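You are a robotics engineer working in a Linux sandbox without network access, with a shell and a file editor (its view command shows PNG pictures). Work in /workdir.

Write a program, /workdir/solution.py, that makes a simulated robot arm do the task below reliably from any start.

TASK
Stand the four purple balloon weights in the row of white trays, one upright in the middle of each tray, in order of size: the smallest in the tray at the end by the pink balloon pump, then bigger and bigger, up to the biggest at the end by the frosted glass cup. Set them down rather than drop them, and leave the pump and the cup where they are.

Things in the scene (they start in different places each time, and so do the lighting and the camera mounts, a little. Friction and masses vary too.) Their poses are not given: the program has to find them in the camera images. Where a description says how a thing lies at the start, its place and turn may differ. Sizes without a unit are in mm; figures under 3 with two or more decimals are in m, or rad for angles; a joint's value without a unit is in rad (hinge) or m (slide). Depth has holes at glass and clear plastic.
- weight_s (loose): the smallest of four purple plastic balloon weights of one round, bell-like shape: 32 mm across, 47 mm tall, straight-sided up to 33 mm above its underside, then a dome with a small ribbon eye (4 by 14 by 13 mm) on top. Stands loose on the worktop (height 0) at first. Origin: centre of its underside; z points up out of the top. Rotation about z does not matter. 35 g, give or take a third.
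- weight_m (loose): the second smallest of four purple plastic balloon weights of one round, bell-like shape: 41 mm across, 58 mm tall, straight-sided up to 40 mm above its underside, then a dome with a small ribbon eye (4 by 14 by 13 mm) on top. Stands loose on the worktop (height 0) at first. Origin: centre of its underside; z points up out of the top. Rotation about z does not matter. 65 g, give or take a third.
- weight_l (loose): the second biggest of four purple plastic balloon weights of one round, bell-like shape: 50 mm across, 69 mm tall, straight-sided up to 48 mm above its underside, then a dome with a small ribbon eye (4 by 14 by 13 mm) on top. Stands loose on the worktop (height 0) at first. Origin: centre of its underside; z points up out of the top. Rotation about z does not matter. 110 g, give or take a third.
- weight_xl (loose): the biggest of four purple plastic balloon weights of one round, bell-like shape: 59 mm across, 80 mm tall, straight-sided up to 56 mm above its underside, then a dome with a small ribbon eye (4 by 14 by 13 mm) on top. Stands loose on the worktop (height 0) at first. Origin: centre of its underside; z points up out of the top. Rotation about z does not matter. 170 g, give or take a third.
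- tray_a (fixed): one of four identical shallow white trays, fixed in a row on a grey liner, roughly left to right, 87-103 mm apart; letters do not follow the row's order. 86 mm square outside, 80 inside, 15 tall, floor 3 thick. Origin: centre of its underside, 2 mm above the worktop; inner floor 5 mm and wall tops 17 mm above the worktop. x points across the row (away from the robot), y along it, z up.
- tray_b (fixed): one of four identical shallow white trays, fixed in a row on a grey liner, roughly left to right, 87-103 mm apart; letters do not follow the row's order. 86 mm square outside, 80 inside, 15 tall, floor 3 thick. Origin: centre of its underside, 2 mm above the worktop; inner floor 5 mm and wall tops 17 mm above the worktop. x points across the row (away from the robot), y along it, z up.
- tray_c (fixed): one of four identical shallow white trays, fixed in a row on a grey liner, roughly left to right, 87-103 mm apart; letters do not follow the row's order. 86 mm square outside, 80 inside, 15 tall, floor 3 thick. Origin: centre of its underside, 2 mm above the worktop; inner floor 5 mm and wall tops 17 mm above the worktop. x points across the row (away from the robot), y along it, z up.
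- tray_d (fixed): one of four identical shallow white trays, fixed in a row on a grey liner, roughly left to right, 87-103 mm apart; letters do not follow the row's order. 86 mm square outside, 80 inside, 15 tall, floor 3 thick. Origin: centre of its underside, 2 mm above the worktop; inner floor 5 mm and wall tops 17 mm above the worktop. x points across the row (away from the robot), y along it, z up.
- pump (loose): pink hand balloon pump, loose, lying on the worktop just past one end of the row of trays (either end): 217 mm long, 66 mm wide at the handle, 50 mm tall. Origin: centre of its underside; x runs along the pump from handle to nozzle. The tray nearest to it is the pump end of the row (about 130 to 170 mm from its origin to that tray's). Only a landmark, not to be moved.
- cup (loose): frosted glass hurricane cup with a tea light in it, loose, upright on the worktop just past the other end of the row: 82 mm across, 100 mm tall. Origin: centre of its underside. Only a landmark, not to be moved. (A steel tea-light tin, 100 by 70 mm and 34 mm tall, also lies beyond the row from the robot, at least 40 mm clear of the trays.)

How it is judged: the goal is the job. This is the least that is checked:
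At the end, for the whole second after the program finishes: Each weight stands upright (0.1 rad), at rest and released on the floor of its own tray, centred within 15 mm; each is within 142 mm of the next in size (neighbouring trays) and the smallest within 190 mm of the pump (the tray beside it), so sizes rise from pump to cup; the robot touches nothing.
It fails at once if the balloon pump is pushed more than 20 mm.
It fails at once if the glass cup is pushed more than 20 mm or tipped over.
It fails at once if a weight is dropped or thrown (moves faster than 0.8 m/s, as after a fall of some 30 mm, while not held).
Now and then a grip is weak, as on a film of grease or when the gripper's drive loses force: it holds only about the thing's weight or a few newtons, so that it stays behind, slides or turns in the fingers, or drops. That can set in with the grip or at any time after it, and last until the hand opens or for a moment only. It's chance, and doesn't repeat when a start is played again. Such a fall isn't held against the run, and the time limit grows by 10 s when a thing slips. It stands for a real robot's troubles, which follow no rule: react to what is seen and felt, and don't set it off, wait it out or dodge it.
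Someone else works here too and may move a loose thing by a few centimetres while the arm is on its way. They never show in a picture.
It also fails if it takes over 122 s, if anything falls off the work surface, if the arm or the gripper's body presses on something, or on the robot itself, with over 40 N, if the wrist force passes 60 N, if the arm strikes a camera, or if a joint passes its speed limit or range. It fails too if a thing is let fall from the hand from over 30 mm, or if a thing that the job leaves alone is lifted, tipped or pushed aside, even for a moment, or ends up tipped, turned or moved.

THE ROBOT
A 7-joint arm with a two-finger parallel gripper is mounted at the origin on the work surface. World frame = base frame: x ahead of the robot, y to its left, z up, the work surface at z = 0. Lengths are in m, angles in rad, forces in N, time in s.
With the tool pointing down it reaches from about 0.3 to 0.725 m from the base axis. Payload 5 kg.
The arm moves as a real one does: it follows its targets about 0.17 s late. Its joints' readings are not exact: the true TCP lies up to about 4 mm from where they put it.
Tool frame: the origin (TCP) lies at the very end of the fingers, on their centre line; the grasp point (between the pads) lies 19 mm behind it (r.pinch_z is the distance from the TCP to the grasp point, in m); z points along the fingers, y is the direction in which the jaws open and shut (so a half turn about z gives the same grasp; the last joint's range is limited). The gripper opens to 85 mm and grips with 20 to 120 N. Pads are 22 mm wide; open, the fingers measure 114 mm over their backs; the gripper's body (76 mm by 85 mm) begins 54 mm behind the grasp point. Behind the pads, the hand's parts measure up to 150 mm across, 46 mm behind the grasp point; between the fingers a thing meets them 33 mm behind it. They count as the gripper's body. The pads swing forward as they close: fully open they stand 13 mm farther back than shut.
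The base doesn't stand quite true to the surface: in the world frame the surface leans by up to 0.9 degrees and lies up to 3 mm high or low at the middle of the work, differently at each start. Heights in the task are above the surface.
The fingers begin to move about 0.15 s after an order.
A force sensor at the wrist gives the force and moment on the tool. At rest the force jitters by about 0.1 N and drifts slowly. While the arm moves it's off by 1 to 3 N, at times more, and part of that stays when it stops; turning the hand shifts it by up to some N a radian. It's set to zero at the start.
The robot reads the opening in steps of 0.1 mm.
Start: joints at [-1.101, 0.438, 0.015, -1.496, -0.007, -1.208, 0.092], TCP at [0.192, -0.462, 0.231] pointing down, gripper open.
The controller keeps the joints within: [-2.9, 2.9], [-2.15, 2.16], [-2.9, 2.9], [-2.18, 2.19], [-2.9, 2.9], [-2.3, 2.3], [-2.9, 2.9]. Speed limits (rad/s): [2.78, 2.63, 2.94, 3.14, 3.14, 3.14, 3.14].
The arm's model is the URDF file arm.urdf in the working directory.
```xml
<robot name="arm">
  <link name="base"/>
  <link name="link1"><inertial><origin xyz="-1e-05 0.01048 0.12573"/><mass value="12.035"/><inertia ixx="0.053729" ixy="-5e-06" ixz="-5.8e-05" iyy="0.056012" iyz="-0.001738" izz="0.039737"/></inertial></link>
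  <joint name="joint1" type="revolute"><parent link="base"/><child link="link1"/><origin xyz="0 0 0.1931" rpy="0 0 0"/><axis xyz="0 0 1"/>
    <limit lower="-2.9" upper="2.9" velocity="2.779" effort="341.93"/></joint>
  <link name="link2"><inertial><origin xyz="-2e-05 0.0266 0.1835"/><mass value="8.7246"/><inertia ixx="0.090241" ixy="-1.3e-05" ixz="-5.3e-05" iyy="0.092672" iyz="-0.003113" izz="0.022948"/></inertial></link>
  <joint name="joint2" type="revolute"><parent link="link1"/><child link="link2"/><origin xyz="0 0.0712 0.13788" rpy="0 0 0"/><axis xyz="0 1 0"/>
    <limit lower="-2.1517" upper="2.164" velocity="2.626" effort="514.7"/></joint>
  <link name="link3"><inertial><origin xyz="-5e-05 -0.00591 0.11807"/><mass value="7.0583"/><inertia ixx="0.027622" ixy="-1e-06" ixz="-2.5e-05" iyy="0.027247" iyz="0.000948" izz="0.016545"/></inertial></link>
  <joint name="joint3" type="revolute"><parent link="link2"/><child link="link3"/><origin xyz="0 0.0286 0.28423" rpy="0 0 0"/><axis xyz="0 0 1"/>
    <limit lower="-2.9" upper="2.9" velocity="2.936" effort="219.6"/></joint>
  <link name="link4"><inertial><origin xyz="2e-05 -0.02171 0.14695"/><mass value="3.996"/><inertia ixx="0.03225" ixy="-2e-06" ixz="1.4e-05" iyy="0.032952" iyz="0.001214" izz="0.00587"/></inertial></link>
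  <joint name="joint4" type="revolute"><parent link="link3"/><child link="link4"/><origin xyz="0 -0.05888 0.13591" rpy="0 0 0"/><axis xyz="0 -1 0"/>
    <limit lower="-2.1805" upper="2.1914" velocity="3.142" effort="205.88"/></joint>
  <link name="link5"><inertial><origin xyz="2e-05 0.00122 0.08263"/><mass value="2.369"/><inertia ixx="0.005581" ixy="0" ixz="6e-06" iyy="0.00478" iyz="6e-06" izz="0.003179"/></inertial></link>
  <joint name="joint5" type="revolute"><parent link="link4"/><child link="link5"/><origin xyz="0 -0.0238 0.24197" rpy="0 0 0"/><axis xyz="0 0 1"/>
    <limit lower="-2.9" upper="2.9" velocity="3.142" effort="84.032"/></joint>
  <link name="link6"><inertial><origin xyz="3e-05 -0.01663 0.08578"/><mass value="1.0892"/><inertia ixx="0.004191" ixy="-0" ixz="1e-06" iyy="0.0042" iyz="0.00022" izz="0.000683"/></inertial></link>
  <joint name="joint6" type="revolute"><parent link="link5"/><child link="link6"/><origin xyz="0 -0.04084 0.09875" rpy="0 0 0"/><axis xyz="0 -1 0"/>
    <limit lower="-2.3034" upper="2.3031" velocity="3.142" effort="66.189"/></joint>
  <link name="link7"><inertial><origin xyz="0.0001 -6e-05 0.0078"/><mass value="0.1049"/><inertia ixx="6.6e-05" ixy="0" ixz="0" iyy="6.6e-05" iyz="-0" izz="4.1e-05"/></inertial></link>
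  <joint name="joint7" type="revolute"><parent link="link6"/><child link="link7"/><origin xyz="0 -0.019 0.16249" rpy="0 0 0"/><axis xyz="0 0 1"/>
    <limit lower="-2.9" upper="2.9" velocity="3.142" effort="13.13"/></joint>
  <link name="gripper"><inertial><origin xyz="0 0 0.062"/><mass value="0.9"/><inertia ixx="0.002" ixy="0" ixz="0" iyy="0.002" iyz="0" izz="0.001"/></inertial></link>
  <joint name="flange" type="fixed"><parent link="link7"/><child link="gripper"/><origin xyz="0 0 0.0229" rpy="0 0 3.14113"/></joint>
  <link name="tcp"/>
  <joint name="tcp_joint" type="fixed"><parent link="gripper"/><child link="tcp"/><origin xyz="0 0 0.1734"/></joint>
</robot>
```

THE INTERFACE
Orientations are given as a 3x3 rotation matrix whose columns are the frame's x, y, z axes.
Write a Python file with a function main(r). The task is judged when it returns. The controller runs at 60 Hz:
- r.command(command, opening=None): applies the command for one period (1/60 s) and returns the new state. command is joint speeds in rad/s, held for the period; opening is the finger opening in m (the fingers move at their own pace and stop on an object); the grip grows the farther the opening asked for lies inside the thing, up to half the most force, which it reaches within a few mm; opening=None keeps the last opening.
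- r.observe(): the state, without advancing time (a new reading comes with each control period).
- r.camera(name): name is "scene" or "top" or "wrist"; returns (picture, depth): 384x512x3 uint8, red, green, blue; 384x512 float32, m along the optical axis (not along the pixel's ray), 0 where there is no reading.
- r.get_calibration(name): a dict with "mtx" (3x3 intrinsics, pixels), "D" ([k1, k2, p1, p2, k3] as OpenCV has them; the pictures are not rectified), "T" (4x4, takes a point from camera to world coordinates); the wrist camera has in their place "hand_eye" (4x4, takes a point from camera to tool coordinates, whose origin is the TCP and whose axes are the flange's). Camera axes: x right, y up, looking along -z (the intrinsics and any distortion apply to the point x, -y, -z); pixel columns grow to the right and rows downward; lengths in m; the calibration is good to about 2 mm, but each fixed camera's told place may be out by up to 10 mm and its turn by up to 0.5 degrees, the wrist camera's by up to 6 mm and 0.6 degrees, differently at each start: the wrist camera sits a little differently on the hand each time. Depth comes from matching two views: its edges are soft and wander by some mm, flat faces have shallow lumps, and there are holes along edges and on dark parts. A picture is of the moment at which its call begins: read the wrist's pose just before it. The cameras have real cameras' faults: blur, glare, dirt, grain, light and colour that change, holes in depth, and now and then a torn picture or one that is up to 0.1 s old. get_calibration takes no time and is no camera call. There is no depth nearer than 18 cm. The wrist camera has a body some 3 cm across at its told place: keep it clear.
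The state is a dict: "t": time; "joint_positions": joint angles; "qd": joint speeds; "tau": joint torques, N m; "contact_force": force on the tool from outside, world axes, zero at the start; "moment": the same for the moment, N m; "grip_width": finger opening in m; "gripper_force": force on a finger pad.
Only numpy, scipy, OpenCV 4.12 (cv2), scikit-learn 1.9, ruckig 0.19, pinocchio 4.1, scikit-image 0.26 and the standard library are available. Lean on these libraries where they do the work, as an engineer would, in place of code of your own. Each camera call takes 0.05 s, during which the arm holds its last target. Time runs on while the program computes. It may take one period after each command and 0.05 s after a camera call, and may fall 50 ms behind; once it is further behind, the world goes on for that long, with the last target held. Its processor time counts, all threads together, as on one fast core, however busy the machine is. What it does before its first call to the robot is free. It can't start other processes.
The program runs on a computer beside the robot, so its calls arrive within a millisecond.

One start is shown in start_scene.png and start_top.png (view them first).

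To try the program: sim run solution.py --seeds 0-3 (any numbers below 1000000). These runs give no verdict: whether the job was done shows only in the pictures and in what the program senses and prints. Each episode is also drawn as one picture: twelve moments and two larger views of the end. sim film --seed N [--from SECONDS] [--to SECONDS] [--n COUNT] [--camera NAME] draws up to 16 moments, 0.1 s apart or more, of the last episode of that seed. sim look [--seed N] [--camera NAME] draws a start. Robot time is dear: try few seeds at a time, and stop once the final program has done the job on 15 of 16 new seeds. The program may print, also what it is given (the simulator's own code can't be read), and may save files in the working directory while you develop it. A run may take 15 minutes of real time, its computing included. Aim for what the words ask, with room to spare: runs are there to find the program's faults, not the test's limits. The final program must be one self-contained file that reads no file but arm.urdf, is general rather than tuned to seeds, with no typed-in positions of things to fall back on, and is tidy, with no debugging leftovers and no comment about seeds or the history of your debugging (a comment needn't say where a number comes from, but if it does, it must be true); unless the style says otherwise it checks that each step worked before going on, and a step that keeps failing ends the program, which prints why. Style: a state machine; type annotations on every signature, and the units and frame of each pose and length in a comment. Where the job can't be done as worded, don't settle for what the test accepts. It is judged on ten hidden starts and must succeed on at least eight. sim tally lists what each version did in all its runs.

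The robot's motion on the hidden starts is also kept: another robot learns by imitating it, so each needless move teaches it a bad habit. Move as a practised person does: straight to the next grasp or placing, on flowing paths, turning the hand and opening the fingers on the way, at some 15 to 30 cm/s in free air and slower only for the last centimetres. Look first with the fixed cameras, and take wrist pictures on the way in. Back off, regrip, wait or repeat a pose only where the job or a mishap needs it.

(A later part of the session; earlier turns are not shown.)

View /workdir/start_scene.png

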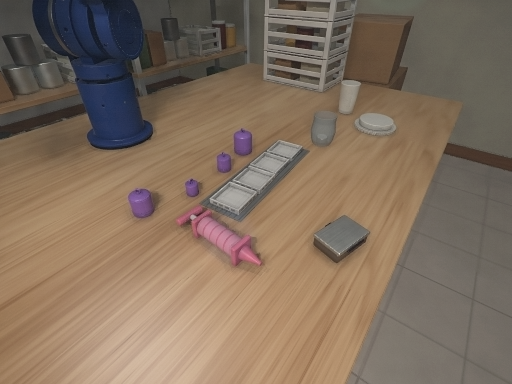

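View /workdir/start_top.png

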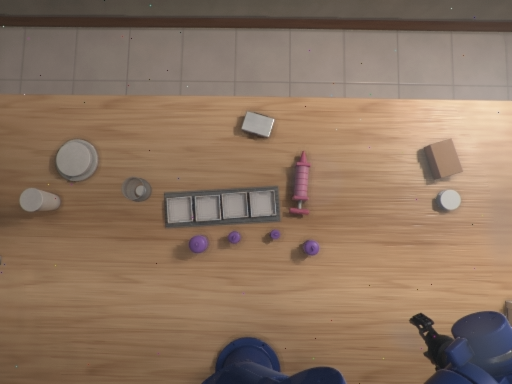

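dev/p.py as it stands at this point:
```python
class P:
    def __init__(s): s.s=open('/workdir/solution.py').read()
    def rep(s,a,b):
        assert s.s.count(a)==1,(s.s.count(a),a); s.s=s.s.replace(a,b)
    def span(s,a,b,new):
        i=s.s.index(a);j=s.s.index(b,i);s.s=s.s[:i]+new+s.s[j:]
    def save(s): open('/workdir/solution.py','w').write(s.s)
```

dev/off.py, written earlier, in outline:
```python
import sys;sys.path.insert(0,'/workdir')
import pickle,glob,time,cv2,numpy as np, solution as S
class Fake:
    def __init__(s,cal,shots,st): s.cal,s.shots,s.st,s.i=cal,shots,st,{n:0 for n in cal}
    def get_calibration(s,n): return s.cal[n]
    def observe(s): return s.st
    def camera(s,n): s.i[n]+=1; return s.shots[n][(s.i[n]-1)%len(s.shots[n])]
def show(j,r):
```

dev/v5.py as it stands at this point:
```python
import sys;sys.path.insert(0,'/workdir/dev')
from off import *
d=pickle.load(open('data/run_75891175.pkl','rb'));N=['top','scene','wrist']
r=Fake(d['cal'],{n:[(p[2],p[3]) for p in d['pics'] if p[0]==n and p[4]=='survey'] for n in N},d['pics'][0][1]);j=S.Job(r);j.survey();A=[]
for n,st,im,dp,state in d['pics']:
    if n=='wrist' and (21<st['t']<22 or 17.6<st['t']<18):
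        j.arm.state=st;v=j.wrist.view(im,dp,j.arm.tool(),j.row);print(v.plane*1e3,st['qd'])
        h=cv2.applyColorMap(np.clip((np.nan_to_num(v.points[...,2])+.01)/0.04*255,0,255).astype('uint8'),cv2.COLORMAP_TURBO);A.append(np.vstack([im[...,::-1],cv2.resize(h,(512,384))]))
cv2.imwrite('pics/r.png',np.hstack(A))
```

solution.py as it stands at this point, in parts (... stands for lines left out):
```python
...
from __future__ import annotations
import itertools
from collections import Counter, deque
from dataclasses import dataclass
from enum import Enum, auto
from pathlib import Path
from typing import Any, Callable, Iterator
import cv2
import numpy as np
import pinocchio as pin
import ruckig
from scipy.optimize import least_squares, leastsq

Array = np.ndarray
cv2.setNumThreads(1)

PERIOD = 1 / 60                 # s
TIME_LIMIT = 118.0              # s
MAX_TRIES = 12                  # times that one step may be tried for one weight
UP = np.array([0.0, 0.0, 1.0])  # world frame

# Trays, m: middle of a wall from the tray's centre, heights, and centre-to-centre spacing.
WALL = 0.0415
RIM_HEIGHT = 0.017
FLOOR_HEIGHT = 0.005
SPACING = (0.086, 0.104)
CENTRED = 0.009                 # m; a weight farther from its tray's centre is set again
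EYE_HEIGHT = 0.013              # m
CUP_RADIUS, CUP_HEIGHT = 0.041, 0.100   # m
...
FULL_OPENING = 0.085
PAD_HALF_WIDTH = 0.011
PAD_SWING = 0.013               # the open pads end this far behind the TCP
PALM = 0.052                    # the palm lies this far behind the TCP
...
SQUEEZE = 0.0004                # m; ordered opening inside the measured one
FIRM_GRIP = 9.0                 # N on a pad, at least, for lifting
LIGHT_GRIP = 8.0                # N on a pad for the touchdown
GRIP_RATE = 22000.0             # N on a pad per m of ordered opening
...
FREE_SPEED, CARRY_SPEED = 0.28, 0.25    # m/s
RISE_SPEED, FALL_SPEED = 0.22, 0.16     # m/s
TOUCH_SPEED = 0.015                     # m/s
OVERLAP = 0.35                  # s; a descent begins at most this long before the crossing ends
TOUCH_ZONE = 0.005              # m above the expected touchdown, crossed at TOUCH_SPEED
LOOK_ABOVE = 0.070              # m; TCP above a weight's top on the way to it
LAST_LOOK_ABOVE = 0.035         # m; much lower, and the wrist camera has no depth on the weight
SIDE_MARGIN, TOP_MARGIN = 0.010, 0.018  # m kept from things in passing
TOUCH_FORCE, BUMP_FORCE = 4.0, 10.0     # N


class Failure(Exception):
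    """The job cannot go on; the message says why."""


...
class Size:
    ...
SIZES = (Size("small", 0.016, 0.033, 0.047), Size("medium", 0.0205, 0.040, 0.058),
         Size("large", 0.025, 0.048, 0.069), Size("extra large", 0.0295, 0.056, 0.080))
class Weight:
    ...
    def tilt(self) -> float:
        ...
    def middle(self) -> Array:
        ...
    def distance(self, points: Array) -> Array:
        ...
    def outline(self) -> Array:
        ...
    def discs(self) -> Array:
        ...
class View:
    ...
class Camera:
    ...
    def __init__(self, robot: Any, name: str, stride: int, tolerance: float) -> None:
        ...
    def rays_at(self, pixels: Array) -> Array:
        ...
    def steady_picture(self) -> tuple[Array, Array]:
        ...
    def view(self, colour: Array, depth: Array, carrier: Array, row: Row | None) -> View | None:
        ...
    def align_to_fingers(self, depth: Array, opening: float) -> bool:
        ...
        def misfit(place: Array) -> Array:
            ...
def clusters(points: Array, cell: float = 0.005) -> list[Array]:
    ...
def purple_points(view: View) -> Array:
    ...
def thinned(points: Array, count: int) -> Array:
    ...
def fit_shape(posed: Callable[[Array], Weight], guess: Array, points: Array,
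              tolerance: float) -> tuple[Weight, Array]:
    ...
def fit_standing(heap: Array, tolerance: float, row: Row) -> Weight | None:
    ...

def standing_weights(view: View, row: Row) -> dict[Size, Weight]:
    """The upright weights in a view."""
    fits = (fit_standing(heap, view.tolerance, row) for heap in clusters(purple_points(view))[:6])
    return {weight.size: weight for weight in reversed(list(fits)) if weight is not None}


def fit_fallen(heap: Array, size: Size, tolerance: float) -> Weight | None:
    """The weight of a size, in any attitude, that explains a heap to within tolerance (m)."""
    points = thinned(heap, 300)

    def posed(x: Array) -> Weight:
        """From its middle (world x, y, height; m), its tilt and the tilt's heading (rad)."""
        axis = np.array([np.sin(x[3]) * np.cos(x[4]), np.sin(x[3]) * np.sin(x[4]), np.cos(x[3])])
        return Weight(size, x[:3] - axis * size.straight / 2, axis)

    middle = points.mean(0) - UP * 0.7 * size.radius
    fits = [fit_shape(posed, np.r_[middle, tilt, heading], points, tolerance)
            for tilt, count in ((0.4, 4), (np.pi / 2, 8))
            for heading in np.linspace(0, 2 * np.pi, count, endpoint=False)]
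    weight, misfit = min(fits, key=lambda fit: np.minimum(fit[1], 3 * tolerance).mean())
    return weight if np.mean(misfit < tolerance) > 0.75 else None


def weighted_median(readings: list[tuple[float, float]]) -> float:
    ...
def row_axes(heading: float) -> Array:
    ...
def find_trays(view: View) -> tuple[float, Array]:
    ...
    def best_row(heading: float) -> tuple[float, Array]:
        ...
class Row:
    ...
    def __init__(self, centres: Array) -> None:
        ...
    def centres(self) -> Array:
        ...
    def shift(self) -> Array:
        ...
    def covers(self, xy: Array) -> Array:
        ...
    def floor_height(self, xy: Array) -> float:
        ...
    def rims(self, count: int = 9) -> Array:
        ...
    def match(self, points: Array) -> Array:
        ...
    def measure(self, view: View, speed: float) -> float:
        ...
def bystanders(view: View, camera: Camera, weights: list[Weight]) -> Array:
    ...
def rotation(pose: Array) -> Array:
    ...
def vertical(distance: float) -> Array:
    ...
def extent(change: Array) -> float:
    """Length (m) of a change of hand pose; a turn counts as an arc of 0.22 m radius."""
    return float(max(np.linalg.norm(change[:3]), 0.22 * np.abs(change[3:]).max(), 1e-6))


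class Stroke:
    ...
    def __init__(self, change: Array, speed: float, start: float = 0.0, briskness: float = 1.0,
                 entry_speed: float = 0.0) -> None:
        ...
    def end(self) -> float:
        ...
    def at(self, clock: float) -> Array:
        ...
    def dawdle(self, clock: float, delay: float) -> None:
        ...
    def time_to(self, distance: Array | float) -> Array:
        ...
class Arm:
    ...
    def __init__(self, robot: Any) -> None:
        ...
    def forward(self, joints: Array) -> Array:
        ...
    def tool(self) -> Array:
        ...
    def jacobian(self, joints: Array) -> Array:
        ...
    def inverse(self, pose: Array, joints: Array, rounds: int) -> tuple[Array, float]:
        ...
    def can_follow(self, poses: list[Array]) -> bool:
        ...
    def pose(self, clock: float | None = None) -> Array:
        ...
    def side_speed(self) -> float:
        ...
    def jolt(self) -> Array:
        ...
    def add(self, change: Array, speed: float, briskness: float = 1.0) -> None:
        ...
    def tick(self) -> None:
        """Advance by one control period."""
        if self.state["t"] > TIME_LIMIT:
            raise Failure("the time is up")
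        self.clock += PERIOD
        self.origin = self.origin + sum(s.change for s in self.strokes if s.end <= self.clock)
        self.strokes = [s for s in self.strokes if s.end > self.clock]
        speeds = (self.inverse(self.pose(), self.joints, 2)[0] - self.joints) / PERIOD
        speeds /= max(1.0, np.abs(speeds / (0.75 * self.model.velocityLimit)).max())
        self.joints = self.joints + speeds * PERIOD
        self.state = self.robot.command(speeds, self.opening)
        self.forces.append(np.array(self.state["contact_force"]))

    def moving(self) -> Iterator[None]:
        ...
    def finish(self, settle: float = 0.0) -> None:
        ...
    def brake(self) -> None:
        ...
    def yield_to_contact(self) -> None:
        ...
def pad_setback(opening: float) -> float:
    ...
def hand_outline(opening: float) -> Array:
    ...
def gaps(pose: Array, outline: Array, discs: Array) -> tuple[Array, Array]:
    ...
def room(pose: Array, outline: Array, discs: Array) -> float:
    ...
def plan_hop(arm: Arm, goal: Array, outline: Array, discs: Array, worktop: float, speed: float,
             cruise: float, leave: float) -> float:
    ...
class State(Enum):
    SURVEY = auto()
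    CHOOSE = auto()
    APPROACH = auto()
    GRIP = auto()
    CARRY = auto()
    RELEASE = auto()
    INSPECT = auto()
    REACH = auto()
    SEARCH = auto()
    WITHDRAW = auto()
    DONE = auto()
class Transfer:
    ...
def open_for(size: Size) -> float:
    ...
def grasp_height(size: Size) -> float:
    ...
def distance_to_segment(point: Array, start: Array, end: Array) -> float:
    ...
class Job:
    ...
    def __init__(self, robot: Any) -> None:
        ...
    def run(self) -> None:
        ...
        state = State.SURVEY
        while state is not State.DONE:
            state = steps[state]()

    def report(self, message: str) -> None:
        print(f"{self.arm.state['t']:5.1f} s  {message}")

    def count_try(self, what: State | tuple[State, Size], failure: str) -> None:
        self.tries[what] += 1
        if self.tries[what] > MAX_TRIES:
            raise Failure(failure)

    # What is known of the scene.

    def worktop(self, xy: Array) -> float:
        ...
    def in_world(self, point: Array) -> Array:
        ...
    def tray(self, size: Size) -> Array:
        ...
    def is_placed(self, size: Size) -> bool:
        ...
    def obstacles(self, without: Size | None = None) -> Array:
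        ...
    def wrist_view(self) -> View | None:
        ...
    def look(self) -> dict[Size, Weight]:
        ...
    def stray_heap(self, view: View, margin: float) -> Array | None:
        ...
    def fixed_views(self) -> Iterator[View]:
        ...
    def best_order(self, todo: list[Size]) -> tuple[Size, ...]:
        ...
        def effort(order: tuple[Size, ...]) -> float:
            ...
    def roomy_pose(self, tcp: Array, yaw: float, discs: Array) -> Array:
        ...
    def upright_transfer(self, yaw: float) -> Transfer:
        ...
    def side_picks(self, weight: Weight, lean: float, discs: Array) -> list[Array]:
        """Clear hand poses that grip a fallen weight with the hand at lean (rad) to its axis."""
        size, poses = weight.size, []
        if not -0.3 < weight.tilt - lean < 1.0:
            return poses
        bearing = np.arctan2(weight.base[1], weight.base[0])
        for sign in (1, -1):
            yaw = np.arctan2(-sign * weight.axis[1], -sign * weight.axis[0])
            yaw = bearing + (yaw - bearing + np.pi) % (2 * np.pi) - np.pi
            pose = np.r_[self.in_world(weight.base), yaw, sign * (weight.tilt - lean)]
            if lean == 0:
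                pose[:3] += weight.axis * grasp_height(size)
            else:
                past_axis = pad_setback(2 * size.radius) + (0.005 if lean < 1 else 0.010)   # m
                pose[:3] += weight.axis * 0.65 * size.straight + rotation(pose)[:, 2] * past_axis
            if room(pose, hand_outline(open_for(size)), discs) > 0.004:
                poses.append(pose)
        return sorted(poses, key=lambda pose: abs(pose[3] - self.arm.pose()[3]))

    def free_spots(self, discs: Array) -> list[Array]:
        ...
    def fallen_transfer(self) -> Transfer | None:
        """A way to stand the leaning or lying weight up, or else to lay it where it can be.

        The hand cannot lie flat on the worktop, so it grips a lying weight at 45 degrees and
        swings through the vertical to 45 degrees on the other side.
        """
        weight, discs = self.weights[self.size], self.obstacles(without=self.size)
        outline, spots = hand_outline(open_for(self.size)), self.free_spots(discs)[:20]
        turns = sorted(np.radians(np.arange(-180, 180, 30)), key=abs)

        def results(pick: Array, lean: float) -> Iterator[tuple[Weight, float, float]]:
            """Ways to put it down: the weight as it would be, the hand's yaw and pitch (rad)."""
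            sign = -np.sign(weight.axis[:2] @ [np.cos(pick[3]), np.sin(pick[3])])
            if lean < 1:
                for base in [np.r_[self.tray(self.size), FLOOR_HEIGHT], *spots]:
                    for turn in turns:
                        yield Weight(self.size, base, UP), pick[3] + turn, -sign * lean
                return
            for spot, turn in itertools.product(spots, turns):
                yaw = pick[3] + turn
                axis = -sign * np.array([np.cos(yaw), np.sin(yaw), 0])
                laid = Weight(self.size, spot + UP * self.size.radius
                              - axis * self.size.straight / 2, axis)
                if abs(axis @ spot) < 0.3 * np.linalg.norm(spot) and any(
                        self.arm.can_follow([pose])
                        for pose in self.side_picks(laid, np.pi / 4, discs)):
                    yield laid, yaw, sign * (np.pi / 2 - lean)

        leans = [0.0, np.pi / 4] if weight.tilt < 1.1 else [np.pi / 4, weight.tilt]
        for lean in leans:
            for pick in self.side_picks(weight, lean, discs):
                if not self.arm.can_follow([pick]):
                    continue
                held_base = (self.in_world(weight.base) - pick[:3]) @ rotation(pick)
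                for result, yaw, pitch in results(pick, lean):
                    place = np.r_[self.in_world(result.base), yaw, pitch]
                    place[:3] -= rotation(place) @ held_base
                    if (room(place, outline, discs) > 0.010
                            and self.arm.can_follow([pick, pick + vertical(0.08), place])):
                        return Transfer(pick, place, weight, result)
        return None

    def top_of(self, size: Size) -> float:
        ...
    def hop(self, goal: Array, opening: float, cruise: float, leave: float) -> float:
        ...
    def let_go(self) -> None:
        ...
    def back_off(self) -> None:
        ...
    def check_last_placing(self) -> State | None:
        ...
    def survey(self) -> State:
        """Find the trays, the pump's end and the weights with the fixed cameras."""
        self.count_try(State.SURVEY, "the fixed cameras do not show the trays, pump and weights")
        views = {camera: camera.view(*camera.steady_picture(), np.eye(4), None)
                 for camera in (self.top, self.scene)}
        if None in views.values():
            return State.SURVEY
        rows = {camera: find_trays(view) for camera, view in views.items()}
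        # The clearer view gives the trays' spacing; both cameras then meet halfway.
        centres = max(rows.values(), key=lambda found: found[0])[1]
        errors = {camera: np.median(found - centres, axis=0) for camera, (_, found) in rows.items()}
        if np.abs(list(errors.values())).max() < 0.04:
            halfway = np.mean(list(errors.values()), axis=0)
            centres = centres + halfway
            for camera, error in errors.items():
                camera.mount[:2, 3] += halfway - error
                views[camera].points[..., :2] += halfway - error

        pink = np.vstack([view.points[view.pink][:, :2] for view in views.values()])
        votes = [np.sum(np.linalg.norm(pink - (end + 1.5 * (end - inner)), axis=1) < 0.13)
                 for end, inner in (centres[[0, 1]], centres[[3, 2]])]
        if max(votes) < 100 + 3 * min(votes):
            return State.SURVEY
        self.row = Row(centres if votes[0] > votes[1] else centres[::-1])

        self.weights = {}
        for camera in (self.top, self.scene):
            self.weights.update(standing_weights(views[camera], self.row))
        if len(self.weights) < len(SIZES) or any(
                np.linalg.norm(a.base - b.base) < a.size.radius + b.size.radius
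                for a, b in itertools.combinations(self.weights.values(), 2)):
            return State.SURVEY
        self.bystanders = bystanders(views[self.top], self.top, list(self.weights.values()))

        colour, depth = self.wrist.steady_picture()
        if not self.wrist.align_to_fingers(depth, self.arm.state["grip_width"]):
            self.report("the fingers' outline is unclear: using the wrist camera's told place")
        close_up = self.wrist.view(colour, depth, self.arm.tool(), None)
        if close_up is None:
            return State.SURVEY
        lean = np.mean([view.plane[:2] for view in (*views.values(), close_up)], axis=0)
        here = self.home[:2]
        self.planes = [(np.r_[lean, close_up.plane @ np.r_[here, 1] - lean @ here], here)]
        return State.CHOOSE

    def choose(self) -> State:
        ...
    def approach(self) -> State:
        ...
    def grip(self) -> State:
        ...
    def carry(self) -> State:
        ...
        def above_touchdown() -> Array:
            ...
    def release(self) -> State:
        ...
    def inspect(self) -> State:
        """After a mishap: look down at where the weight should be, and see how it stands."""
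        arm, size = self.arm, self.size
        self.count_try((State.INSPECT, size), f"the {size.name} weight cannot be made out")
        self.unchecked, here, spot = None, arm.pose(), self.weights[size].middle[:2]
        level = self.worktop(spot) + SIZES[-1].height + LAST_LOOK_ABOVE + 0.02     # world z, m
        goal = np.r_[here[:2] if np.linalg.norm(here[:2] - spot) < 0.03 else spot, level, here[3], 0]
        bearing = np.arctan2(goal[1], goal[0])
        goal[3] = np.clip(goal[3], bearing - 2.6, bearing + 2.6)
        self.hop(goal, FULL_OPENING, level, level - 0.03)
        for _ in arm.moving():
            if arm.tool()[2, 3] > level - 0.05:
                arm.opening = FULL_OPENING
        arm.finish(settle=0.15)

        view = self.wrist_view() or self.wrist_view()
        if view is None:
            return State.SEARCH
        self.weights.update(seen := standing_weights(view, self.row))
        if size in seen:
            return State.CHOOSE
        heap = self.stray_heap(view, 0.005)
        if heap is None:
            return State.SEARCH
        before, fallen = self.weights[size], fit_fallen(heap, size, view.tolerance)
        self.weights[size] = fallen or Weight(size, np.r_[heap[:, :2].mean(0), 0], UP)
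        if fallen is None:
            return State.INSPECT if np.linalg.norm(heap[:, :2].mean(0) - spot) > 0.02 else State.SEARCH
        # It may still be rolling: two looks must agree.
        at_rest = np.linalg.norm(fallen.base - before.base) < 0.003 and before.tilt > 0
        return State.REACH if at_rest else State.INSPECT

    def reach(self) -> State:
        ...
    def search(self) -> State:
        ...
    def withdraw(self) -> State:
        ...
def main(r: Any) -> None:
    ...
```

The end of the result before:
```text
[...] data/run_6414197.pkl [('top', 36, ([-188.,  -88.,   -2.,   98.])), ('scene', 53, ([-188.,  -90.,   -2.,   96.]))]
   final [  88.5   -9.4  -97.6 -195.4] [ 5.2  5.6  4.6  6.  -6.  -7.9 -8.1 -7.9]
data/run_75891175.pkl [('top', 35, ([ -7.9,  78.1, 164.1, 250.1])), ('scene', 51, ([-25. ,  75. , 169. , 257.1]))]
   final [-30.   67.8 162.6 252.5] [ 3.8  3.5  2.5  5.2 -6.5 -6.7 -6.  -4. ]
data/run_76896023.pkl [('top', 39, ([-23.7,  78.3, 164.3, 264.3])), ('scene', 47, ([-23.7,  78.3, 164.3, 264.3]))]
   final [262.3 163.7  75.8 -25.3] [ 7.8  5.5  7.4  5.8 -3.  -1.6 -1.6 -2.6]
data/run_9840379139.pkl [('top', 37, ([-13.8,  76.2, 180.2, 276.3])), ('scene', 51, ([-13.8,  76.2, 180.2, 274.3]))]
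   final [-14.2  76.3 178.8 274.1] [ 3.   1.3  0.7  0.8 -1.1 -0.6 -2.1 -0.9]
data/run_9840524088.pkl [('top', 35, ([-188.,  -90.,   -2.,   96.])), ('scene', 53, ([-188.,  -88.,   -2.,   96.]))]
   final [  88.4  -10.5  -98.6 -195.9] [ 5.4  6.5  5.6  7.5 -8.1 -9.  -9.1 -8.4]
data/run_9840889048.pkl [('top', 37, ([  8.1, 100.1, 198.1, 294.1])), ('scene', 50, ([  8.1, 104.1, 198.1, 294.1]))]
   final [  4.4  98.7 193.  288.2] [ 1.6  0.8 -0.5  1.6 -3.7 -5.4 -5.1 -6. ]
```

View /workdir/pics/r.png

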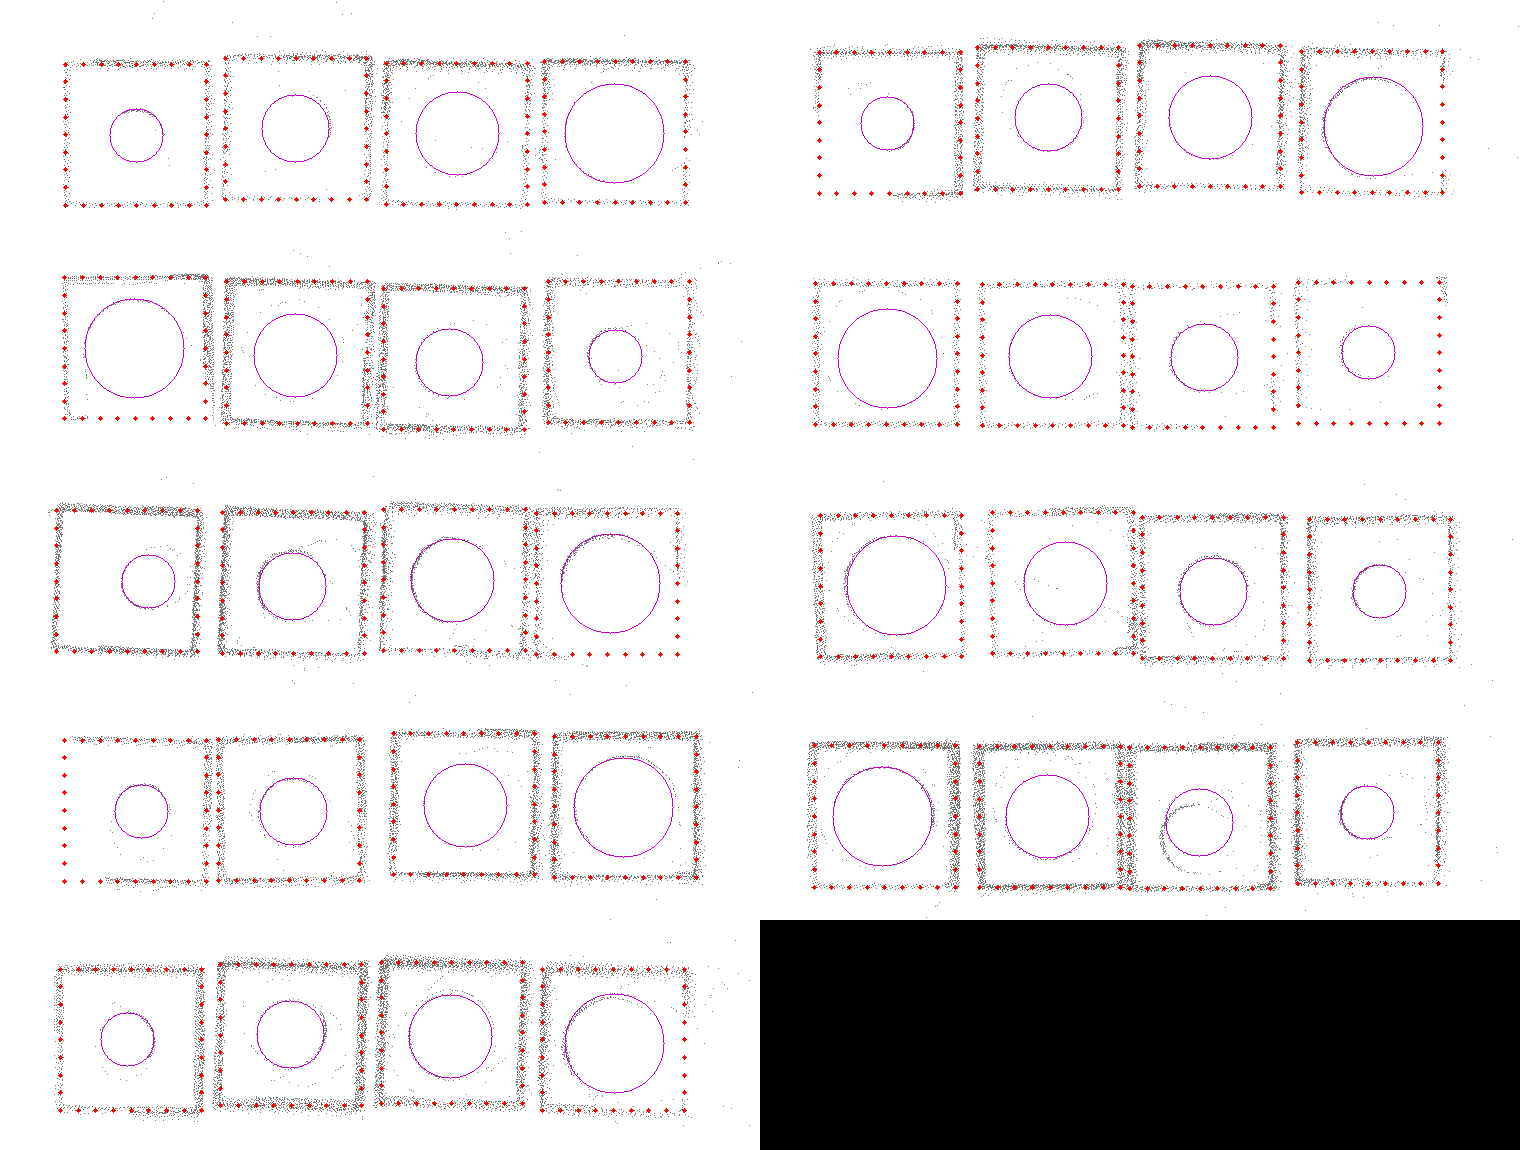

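```bash
cd /workdir; cat > dev/patch6.py <<'E'
from p import P
p=P();rep=p.rep
p.span("        self.weights = {}\n        for camera","        self.bystanders = bystanders(",'''        above, aside = (standing_weights(view, self.row) for view in views.values())
        self.weights = next(filter(is_full_set, (above | aside, aside | above)), {})
        if not self.weights:
            return State.SURVEY
''')
rep('''def fit_fallen(''','''def is_full_set(weights: dict[Size, Weight]) -> bool:
    """Whether every size is there, and no two in the same place."""
    return len(weights) == len(SIZES) and all(
        np.linalg.norm(a.base - b.base) > 0.8 * (a.size.radius + b.size.radius)
        for a, b in itertools.combinations(weights.values(), 2))


def fit_fallen(''')
p.save()
E
python3 dev/patch6.py
cat > dev/mishap.py <<'E'
import sys;sys.path.insert(0,'/workdir');sys.path.insert(0,'/workdir/dev')
import numpy as np, solution as S, run as RUN
from solution import State, Weight, UP, Transfer, rotation
def make(k,mode,heading=0):
  class J(S.Job):
    staged=False
    def choose(s):
        if s.staged: return super().choose()
        s.staged=True;s.size=z=S.SIZES[k];a=s.arm
        if mode=='lean':
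            assert s.approach() is State.GRIP;s.grip();t=s.transfer
            t.result.base[:2]+=s.row.axes.T@np.array([np.cos(heading),np.sin(heading)])*(0.04-z.radius*.5);t.result.base[2]=.017
            s.carry();s.let_go();a.finish(.3);s.report('staged');return State.INSPECT
        s.inspect();w=s.weights[z];discs=s.obstacles(without=z);out=S.hand_outline(S.open_for(z));found=None
        for yaw in sorted(np.radians(np.arange(-160,160,20)),key=lambda y:abs(y+1.5)):
            pick=np.r_[s.in_world(w.base)+UP*.65*z.straight,yaw,-np.pi/4];pick[:3]+=rotation(pick)[:,2]*(S.pad_setback(2*z.radius)+.005)
            if S.room(pick,out,discs)<.012 or not a.can_follow([pick]): continue
            hb=(s.in_world(w.base)-pick[:3])@rotation(pick)
            for spot in s.free_spots(discs)[:30]:
                ax=-np.array([np.cos(yaw),np.sin(yaw),0]);res=Weight(z,spot+UP*z.radius-ax*z.straight/2,ax)
                pl=np.r_[s.in_world(res.base),yaw,np.pi/4];pl[:3]-=rotation(pl)@hb
                if S.room(pl,out,discs)>.012 and a.can_follow([pick,pl]): found=Transfer(pick,pl,w,res);break
            if found: break
        s.transfer=found;s.hop(found.pick,S.open_for(z),s.top_of(z)+.04,-np.inf);a.finish();s.grip();s.carry();s.release()
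        if mode!='lie':
            while s.inspect() is State.INSPECT: pass
            w=s.weights[z];pick=s.side_picks(w,w.tilt,discs)[0];hb=(s.in_world(w.base)-pick[:3])@rotation(pick)
            turn=heading-np.arctan2(w.axis[1],w.axis[0]);turn=(pick[3]+turn+np.pi)%(2*np.pi)-np.pi-pick[3]
            ax=np.array([np.cos(heading),np.sin(heading),0]);mid=w.middle.copy()
            if mode=='tray': mid=np.r_[s.row.centres[1],z.radius+.007]
            res=Weight(z,mid-ax*z.straight/2,ax);pl=np.r_[s.in_world(res.base),pick[3]+turn,0];pl[:3]-=rotation(pl)@hb
            s.transfer=Transfer(pick,pl,w,res);s.hop(pick,S.open_for(z),s.top_of(z)+.04,-np.inf);a.finish();s.grip();s.carry();s.release()
        s.report('staged');s.tries.clear();s.weights[z]=Weight(z,np.r_[s.weights[z].middle[:2]+[.02,-.02],0],UP)
        return State.INSPECT
  return J
E
mk(){ printf "import sys;sys.path.insert(0,'/workdir/dev')\nimport mishap,run\ndef main(r): run.run(r,mishap.make($2))\n" > dev/m_$1.py; }
mk a "3,'lie'"; mk b "0,'turn',3.1"; mk c "2,'lean',3.14"
(sim run dev/m_a.py --seeds 10; sim run dev/m_b.py --seeds 11; sim run dev/m_c.py --seeds 12) 2>&1
```

```text
seed 10: ran (35.78 s, 0.18 s of it while the program computed)
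  peaks (forces smoothed over 0.04 s; joint_speed as a share of its limit): {'wrist_N': 21.77, 'joint_speed': 0.74}
  printed:
    /workdir/data/run_296543634.pkl
      8.3 s  staged
     10.2 s  the extra large weight is 90 degrees from upright
     22.4 s  the small weight stands 0.3 mm from its tray's centre
     29.6 s  the medium weight stands 0.9 mm from its tray's centre
     34.3 s  the large weight stands 2.5 mm from its tray's centre
     34.3 s  all four weights stand in their trays
    surv@0.0 choo@0.0 insp@0.0 grip@5.2 carr@5.6 rele@8.1 insp@8.3 insp@9.8 reac@10.2 grip@11.7 carr@12.1 rele@14.8 insp@14.9 choo@16.4 appr@16.4 grip@18.1 carr@18.7 rele@21.6 choo@21.8 appr@21.8 grip@25.1 carr@25.5 rele@28.7 choo@28.9 appr@28.9 grip@31.1 carr@31.5 rele@33.2 choo@33.4 with@33.4
seed 10 drawn, picture: /workdir/pics/film_23_10.png
1 run
seed 11: ran (50.5 s, 0.2 s of it while the program computed)
  peaks (forces smoothed over 0.04 s; joint_speed as a share of its limit): {'wrist_N': 22.56, 'joint_speed': 0.75}
  printed:
    /workdir/data/run_345834360.pkl
     15.4 s  staged
     16.8 s  the small weight is 90 degrees from upright
     21.5 s  the small weight is 91 degrees from upright
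     33.2 s  the large weight stands 0.2 mm from its tray's centre
     37.8 s  the extra large weight stands 0.6 mm from its tray's centre
     43.5 s  the small weight stands 1.2 mm from its tray's centre
     49.0 s  the medium weight stands 1.6 mm from its tray's centre
     49.0 s  all four weights stand in their trays
    surv@0.0 choo@0.0 insp@0.0 grip@5.1 carr@5.7 rele@8.6 insp@8.8 grip@11.4 carr@12.2 rele@15.2 insp@15.4 insp@16.5 reac@16.8 grip@17.9 carr@18.3 rele@20.2 insp@20.4 reac@21.5 grip@22.9 carr@23.5 rele@26.0 insp@26.2 choo@27.8 appr@27.8 grip@29.5 carr@29.9 rele@32.3 choo@32.5 appr@32.5 grip@34.6 carr@35.0 rele@36.8 choo@37.0 appr@37.0 grip@39.6 carr@40.1 rele@42.7 choo@42.9 appr@42.9 grip@44.9 carr@45.3 rele@47.9 choo@48.1 with@48.1
seed 11 drawn, picture: /workdir/pics/film_24_11.png
1 run
seed 12: ran (12.92 s, 0.12 s of it while the program computed)
  peaks (forces smoothed over 0.04 s; joint_speed as a share of its limit): {'wrist_N': 22.21, 'joint_speed': 0.37}
  printed:
    /workdir/data/run_407149533.pkl
      6.9 s  staged
     11.6 s  the large weight is 19 degrees from upright
    STOPPED the large weight has fallen where the hand cannot grip it
    surv@0.0 choo@0.0 appr@0.0 grip@3.4 carr@3.8 insp@6.9 insp@8.9 insp@10.4 reac@11.6
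seed 12 drawn, picture: /workdir/pics/film_25_12.png
1 run
```

View /workdir/pics/film_23_10.png

View /workdir/pics/film_25_12.png

```bash
cd /workdir; cat > dev/v8.py <<'E'
import sys;sys.path.insert(0,'/workdir/dev')
from off import *
N=['top','scene','wrist'];d=pickle.load(open(sys.argv[1],'rb'))
r=Fake(d['cal'],{n:[(p[2],p[3]) for p in d['pics'] if p[0]==n and p[4]=='survey'] for n in N},d['pics'][0][1]);j=S.Job(r);j.survey();j.size=z=S.SIZES[int(sys.argv[2])]
for n,st,im,dp,state in d['pics']:
    if state=='survey' or n!='wrist': continue
    r.shots['wrist']=[(im,dp)];r.st=st;j.arm.joints=st['joint_positions'];v=j.wrist_view()
    if v is None: continue
    j.weights.update(seen:=S.standing_weights(v,j.row))
    if state=='inspect' and z not in seen:
        t=time.process_time();w=S.fit_fallen(j.stray_heap(v,.005),z,.002);print(st['t'],w.base*1e3,w.axis*100,np.degrees(w.tilt),time.process_time()-t);j.weights[z]=w
T=j.arm.tool();j.arm.origin=np.r_[T[:3,3],np.arctan2(T[1,0],T[0,0]),0]
discs=j.obstacles(without=z);room=S.room;S.room=lambda p,o,d:(print('room',p[:3]*1e3,np.degrees(p[3:]),room(p,o,d)),1)[1]
for lean in (0,np.pi/4,w.tilt):
    for p in j.side_picks(w,lean,discs): print(lean,j.arm.can_follow([p]))
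S.room=room;t=time.process_time();print(j.fallen_transfer(),time.process_time()-t)
E
OMP_NUM_THREADS=1 python3 dev/v8.py data/run_407149533.pkl 2
```

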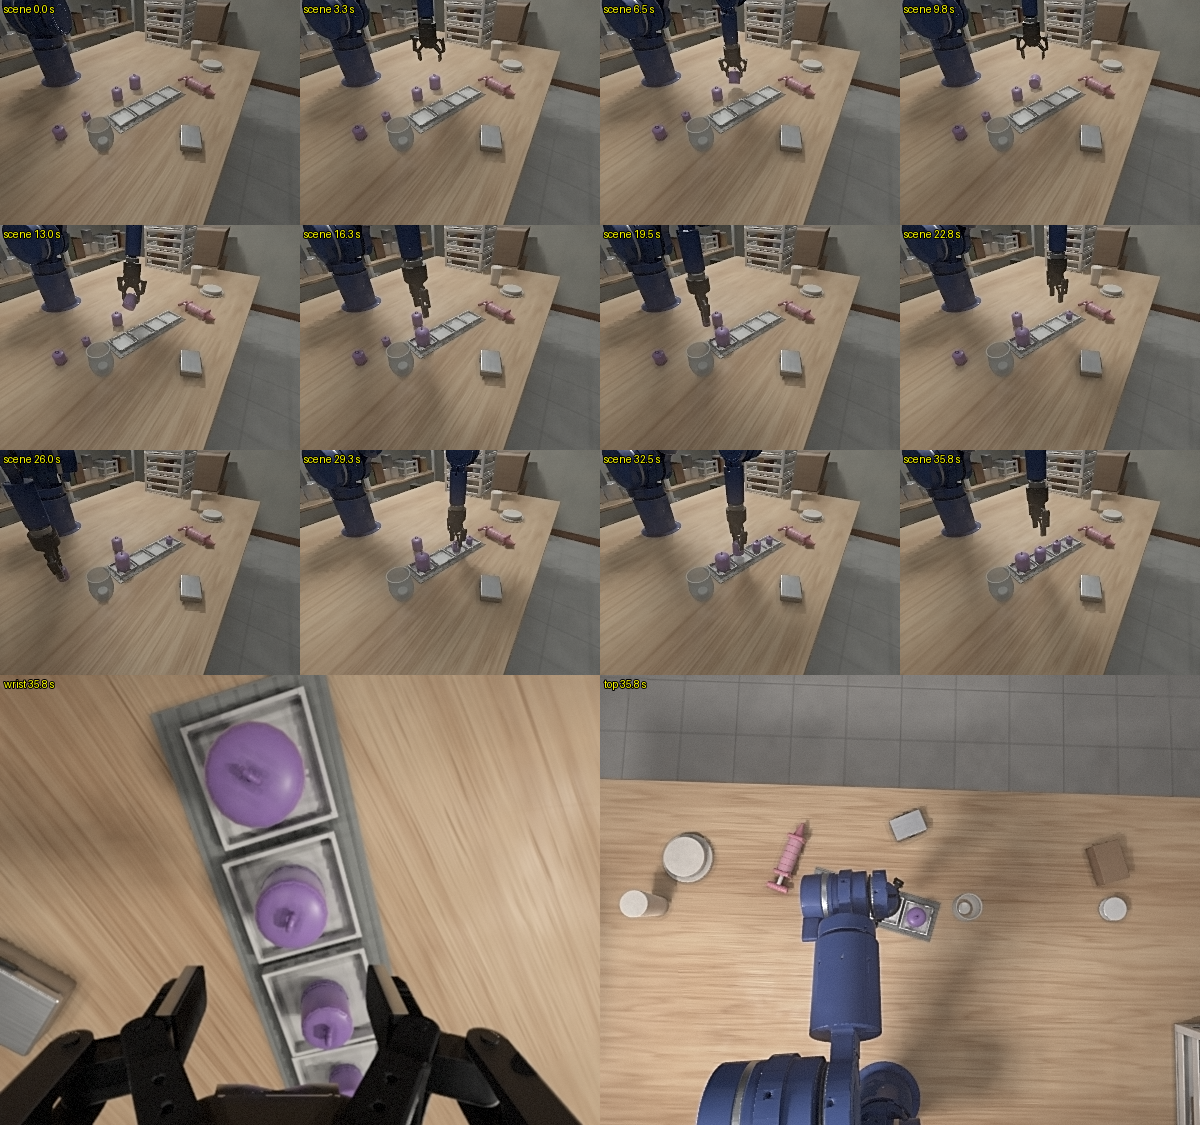

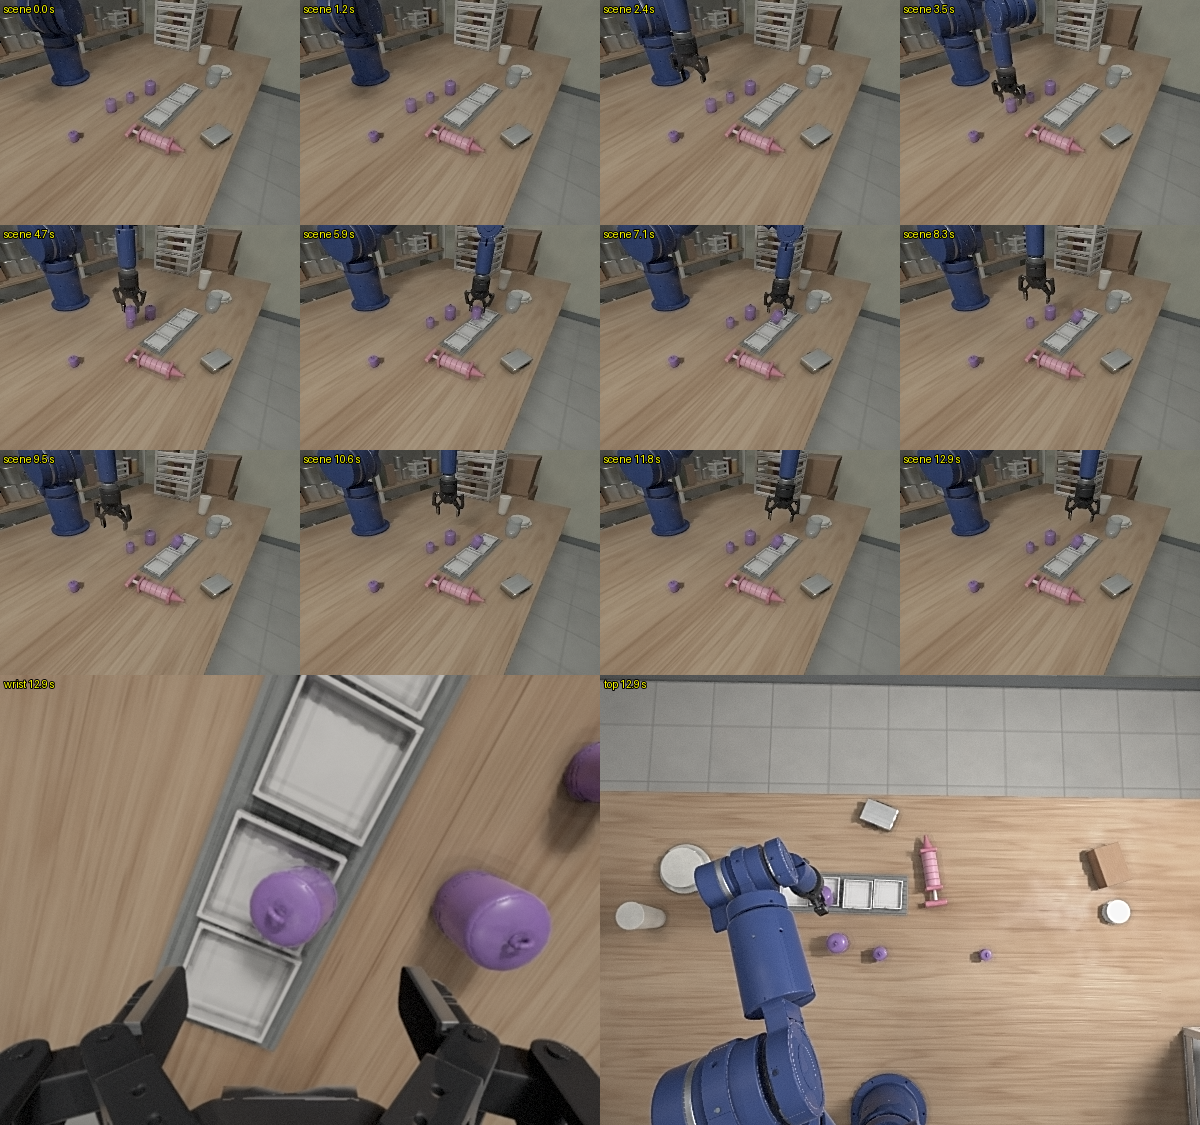

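```text
8.9417 [450.1 161.4 -15.2] [ 69.7 -31.9  64.2] 50.03716671770105 0.036306579999999866
10.3917 [609.6 196.2  13.5] [32.8 -1.  94.4] 19.183389838449468 0.08232336700000009
11.575 [609.  197.   13.4] [32.5 -0.5 94.6] 18.98008971888336 0.06548679499999999
room [616.9 196.9  39.2] [179.2  19. ] 0.015
room [616.9 196.9  39.2] [ -0.8 -19. ] 0.015
0 False
0 False
room [619.2 196.8  37.9] [179.2   0. ] 0.015
room [619.2 196.8  37.9] [-0.8 -0. ] 0.015
0.3312650579184396 True
0.3312650579184396 True
None 0.008464406999999952
```

```bash
cd /workdir; cat > dev/patch7.py <<'E'
from p import P
p=P();rep=p.rep
p.span("            if lean == 0:\n","        return sorted(poses",'''            # The pads reach past the axis as far as the palm allows.
            aim, forward = weight.axis * 0.65 * size.straight, rotation(pose)[:, 2]
            behind = ((weight.base + aim - weight.outline()) @ forward).max()
            past = pad_setback(2 * size.radius) + (0.005 if lean <= MAX_LEAN else 0.010)
            pose[:3] += aim + forward * min(past, PALM - 0.007 - behind)
            if room(pose, hand_outline(open_for(size)), discs) > 0.004:
                poses.append(pose)
''')
rep("if not -0.3 < weight.tilt - lean < 1.0:","if not -0.3 < weight.tilt - lean < MAX_LEAN + 0.1:")
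rep("            if lean < 1:\n","            if lean <= MAX_LEAN:\n")
rep("self.side_picks(laid, np.pi / 4, discs)","self.side_picks(laid, MAX_LEAN, discs)")
rep('''        leans = [0.0, np.pi / 4] if weight.tilt < 1.1 else [np.pi / 4, weight.tilt]
        for lean in leans:
''','''        for lean in sorted({0.0, min(weight.tilt / 2, MAX_LEAN), MAX_LEAN, weight.tilt}):
''')
rep("TOUCH_FORCE, BUMP","MAX_LEAN = np.pi / 4            # rad; the hand clears the worktop at this lean\nTOUCH_FORCE, BUMP")
rep('''    return weight if np.mean(misfit < tolerance) > 0.75 else None
''','''    supported = -0.004 < weight.outline()[:, 2].min() < RIM_HEIGHT + 0.004
    return weight if supported and np.mean(misfit < tolerance) > 0.8 else None
''')
rep('''    """Length (m) of a change of hand pose; a turn counts as an arc of 0.22 m radius."""
    return float(max(np.linalg.norm(change[:3]), 0.22 * np.abs(change[3:]).max(), 1e-6))''','''    """Length (m) of a change of hand pose; yaw and pitch count as arcs of 0.22 and 0.35 m radius."""
    return float(max(np.linalg.norm(change[:3]), 0.22 * abs(change[3]), 0.35 * abs(change[4]), 1e-6))''')
p.span("        self.clock += PERIOD\n","        self.state = self.robot.command",'''        speeds = (self.inverse(self.pose(self.clock + PERIOD), self.joints, 2)[0]
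                  - self.joints) / PERIOD
        # If a joint would be too fast, the whole path slows down.
        pace = 1 / max(1.0, np.abs(speeds / (0.6 * self.model.velocityLimit)).max())
        speeds *= pace
        self.clock += PERIOD * pace
        self.joints = self.joints + speeds * PERIOD
        self.origin = self.origin + sum(s.change for s in self.strokes if s.end <= self.clock)
        self.strokes = [s for s in self.strokes if s.end > self.clock]
''')
rep('''        bearing = np.arctan2(goal[1], goal[0])
''','''        bearing, reach = np.arctan2(goal[1], goal[0]), np.linalg.norm(goal[:2])
        goal[:2] *= np.clip(reach, 0.34, 0.71) / reach
''')
rep("MAX_TRIES = 12                  # times that one step may be tried for one weight","MAX_TRIES = 8                   # times that one step may be tried for one weight\nMAX_LOOKS = 24                  # the same for looks after a mishap")
rep("failure: str) -> None:\n        self.tries[what] += 1\n        if self.tries[what] > MAX_TRIES:","failure: str,\n                  limit: int = MAX_TRIES) -> None:\n        self.tries[what] += 1\n        if self.tries[what] > limit:")
rep('weight cannot be made out")','weight cannot be made out", MAX_LOOKS)')
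p.save()
E
python3 dev/patch7.py; sed -i "s/s.report('staged');return State.INSPECT/s.report('staged');s.weights[z]=Weight(z,np.r_[a.pose()[:2],0],UP);return State.INSPECT/" dev/mishap.py
mk(){ printf "import sys;sys.path.insert(0,'/workdir/dev')\nimport mishap,run\ndef main(r): run.run(r,mishap.make($2))\n" > dev/m_$1.py; }
mk d "2,'tray',0.4"; mk e "3,'lean',1.57"
(sim run dev/m_c.py --seeds 12; sim run dev/m_d.py --seeds 13; sim run dev/m_e.py --seeds 14) 2>&1
```

```text
seed 12: ran (31.02 s, 0.17 s of it while the program computed)
  peaks (forces smoothed over 0.04 s; joint_speed as a share of its limit): {'wrist_N': 24.5, 'joint_speed': 0.43}
  printed:
    /workdir/data/run_473047589.pkl
      7.0 s  staged
      8.2 s  the large weight is 20 degrees from upright
     20.1 s  the small weight stands 1.1 mm from its tray's centre
     24.6 s  the medium weight stands 1.2 mm from its tray's centre
     29.6 s  the extra large weight stands 1.0 mm from its tray's centre
     29.6 s  all four weights stand in their trays
    surv@0.0 choo@0.0 appr@0.0 grip@3.5 carr@3.8 insp@7.0 insp@7.9 reac@8.2 grip@10.0 carr@10.4 rele@11.9 insp@12.1 choo@13.2 appr@13.2 grip@16.2 carr@16.8 rele@19.3 choo@19.5 appr@19.5 grip@21.6 carr@22.0 rele@23.8 choo@23.9 appr@23.9 grip@26.0 carr@26.4 rele@28.4 choo@28.6 with@28.6
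seed 12 drawn, picture: /workdir/pics/film_26_12.png
1 run
seed 13: ran (50.34 s, 0.23 s of it while the program computed)
  peaks (forces smoothed over 0.04 s; joint_speed as a share of its limit): {'wrist_N': 18.56, 'joint_speed': 0.59}; upsets: ['weight_s was moved 32 mm at 13.4 s']
  printed:
    /workdir/data/run_514783206.pkl
     14.9 s  staged
     16.3 s  the large weight is 90 degrees from upright
     24.1 s  the large weight is 91 degrees from upright
     37.1 s  the extra large weight is not seen standing in its tray
     43.6 s  the medium weight stands 0.8 mm from its tray's centre
     48.9 s  the small weight stands 0.3 mm from its tray's centre
     48.9 s  all four weights stand in their trays
    surv@0.0 choo@0.0 insp@0.0 grip@4.5 carr@5.0 rele@8.2 insp@8.4 insp@10.3 insp@10.6 grip@11.9 carr@12.3 rele@14.7 insp@14.9 insp@16.0 reac@16.3 grip@19.5 carr@19.9 rele@22.6 insp@22.8 insp@23.8 reac@24.1 grip@26.0 carr@26.4 rele@29.6 insp@29.8 choo@31.7 appr@31.7 grip@33.7 carr@34.1 rele@36.1 choo@36.3 appr@36.3 insp@37.4 choo@38.3 appr@38.3 grip@40.4 carr@40.8 rele@42.7 choo@42.9 appr@42.9 grip@45.2 carr@45.8 rele@47.8 choo@48.0 with@48.0
seed 13 drawn, picture: /workdir/pics/film_27_13.png
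1 run
seed 14: ran (27.96 s, 0.28 s of it while the program computed)
  peaks (forces smoothed over 0.04 s; joint_speed as a share of its limit): {'wrist_N': 18.63, 'joint_speed': 0.33}
  printed:
    /workdir/data/run_604989326.pkl
      6.3 s  staged
      7.5 s  the extra large weight is 12 degrees from upright
     11.4 s  the extra large weight stands 2.2 mm from its tray's centre
     16.3 s  the small weight stands 1.5 mm from its tray's centre
     21.5 s  the large weight stands 2.1 mm from its tray's centre
     26.5 s  the medium weight stands 1.7 mm from its tray's centre
     26.5 s  all four weights stand in their trays
    surv@0.0 choo@0.0 appr@0.0 grip@3.5 carr@3.9 insp@6.3 insp@7.2 reac@7.5 grip@8.7 carr@9.1 rele@10.5 choo@10.6 appr@10.6 grip@13.3 carr@13.7 rele@15.4 choo@15.6 appr@15.6 grip@17.8 carr@18.2 rele@20.6 choo@20.8 appr@20.8 grip@23.1 carr@23.5 rele@25.4 choo@25.5 with@25.5
seed 14 drawn, picture: /workdir/pics/film_28_14.png
1 run
```

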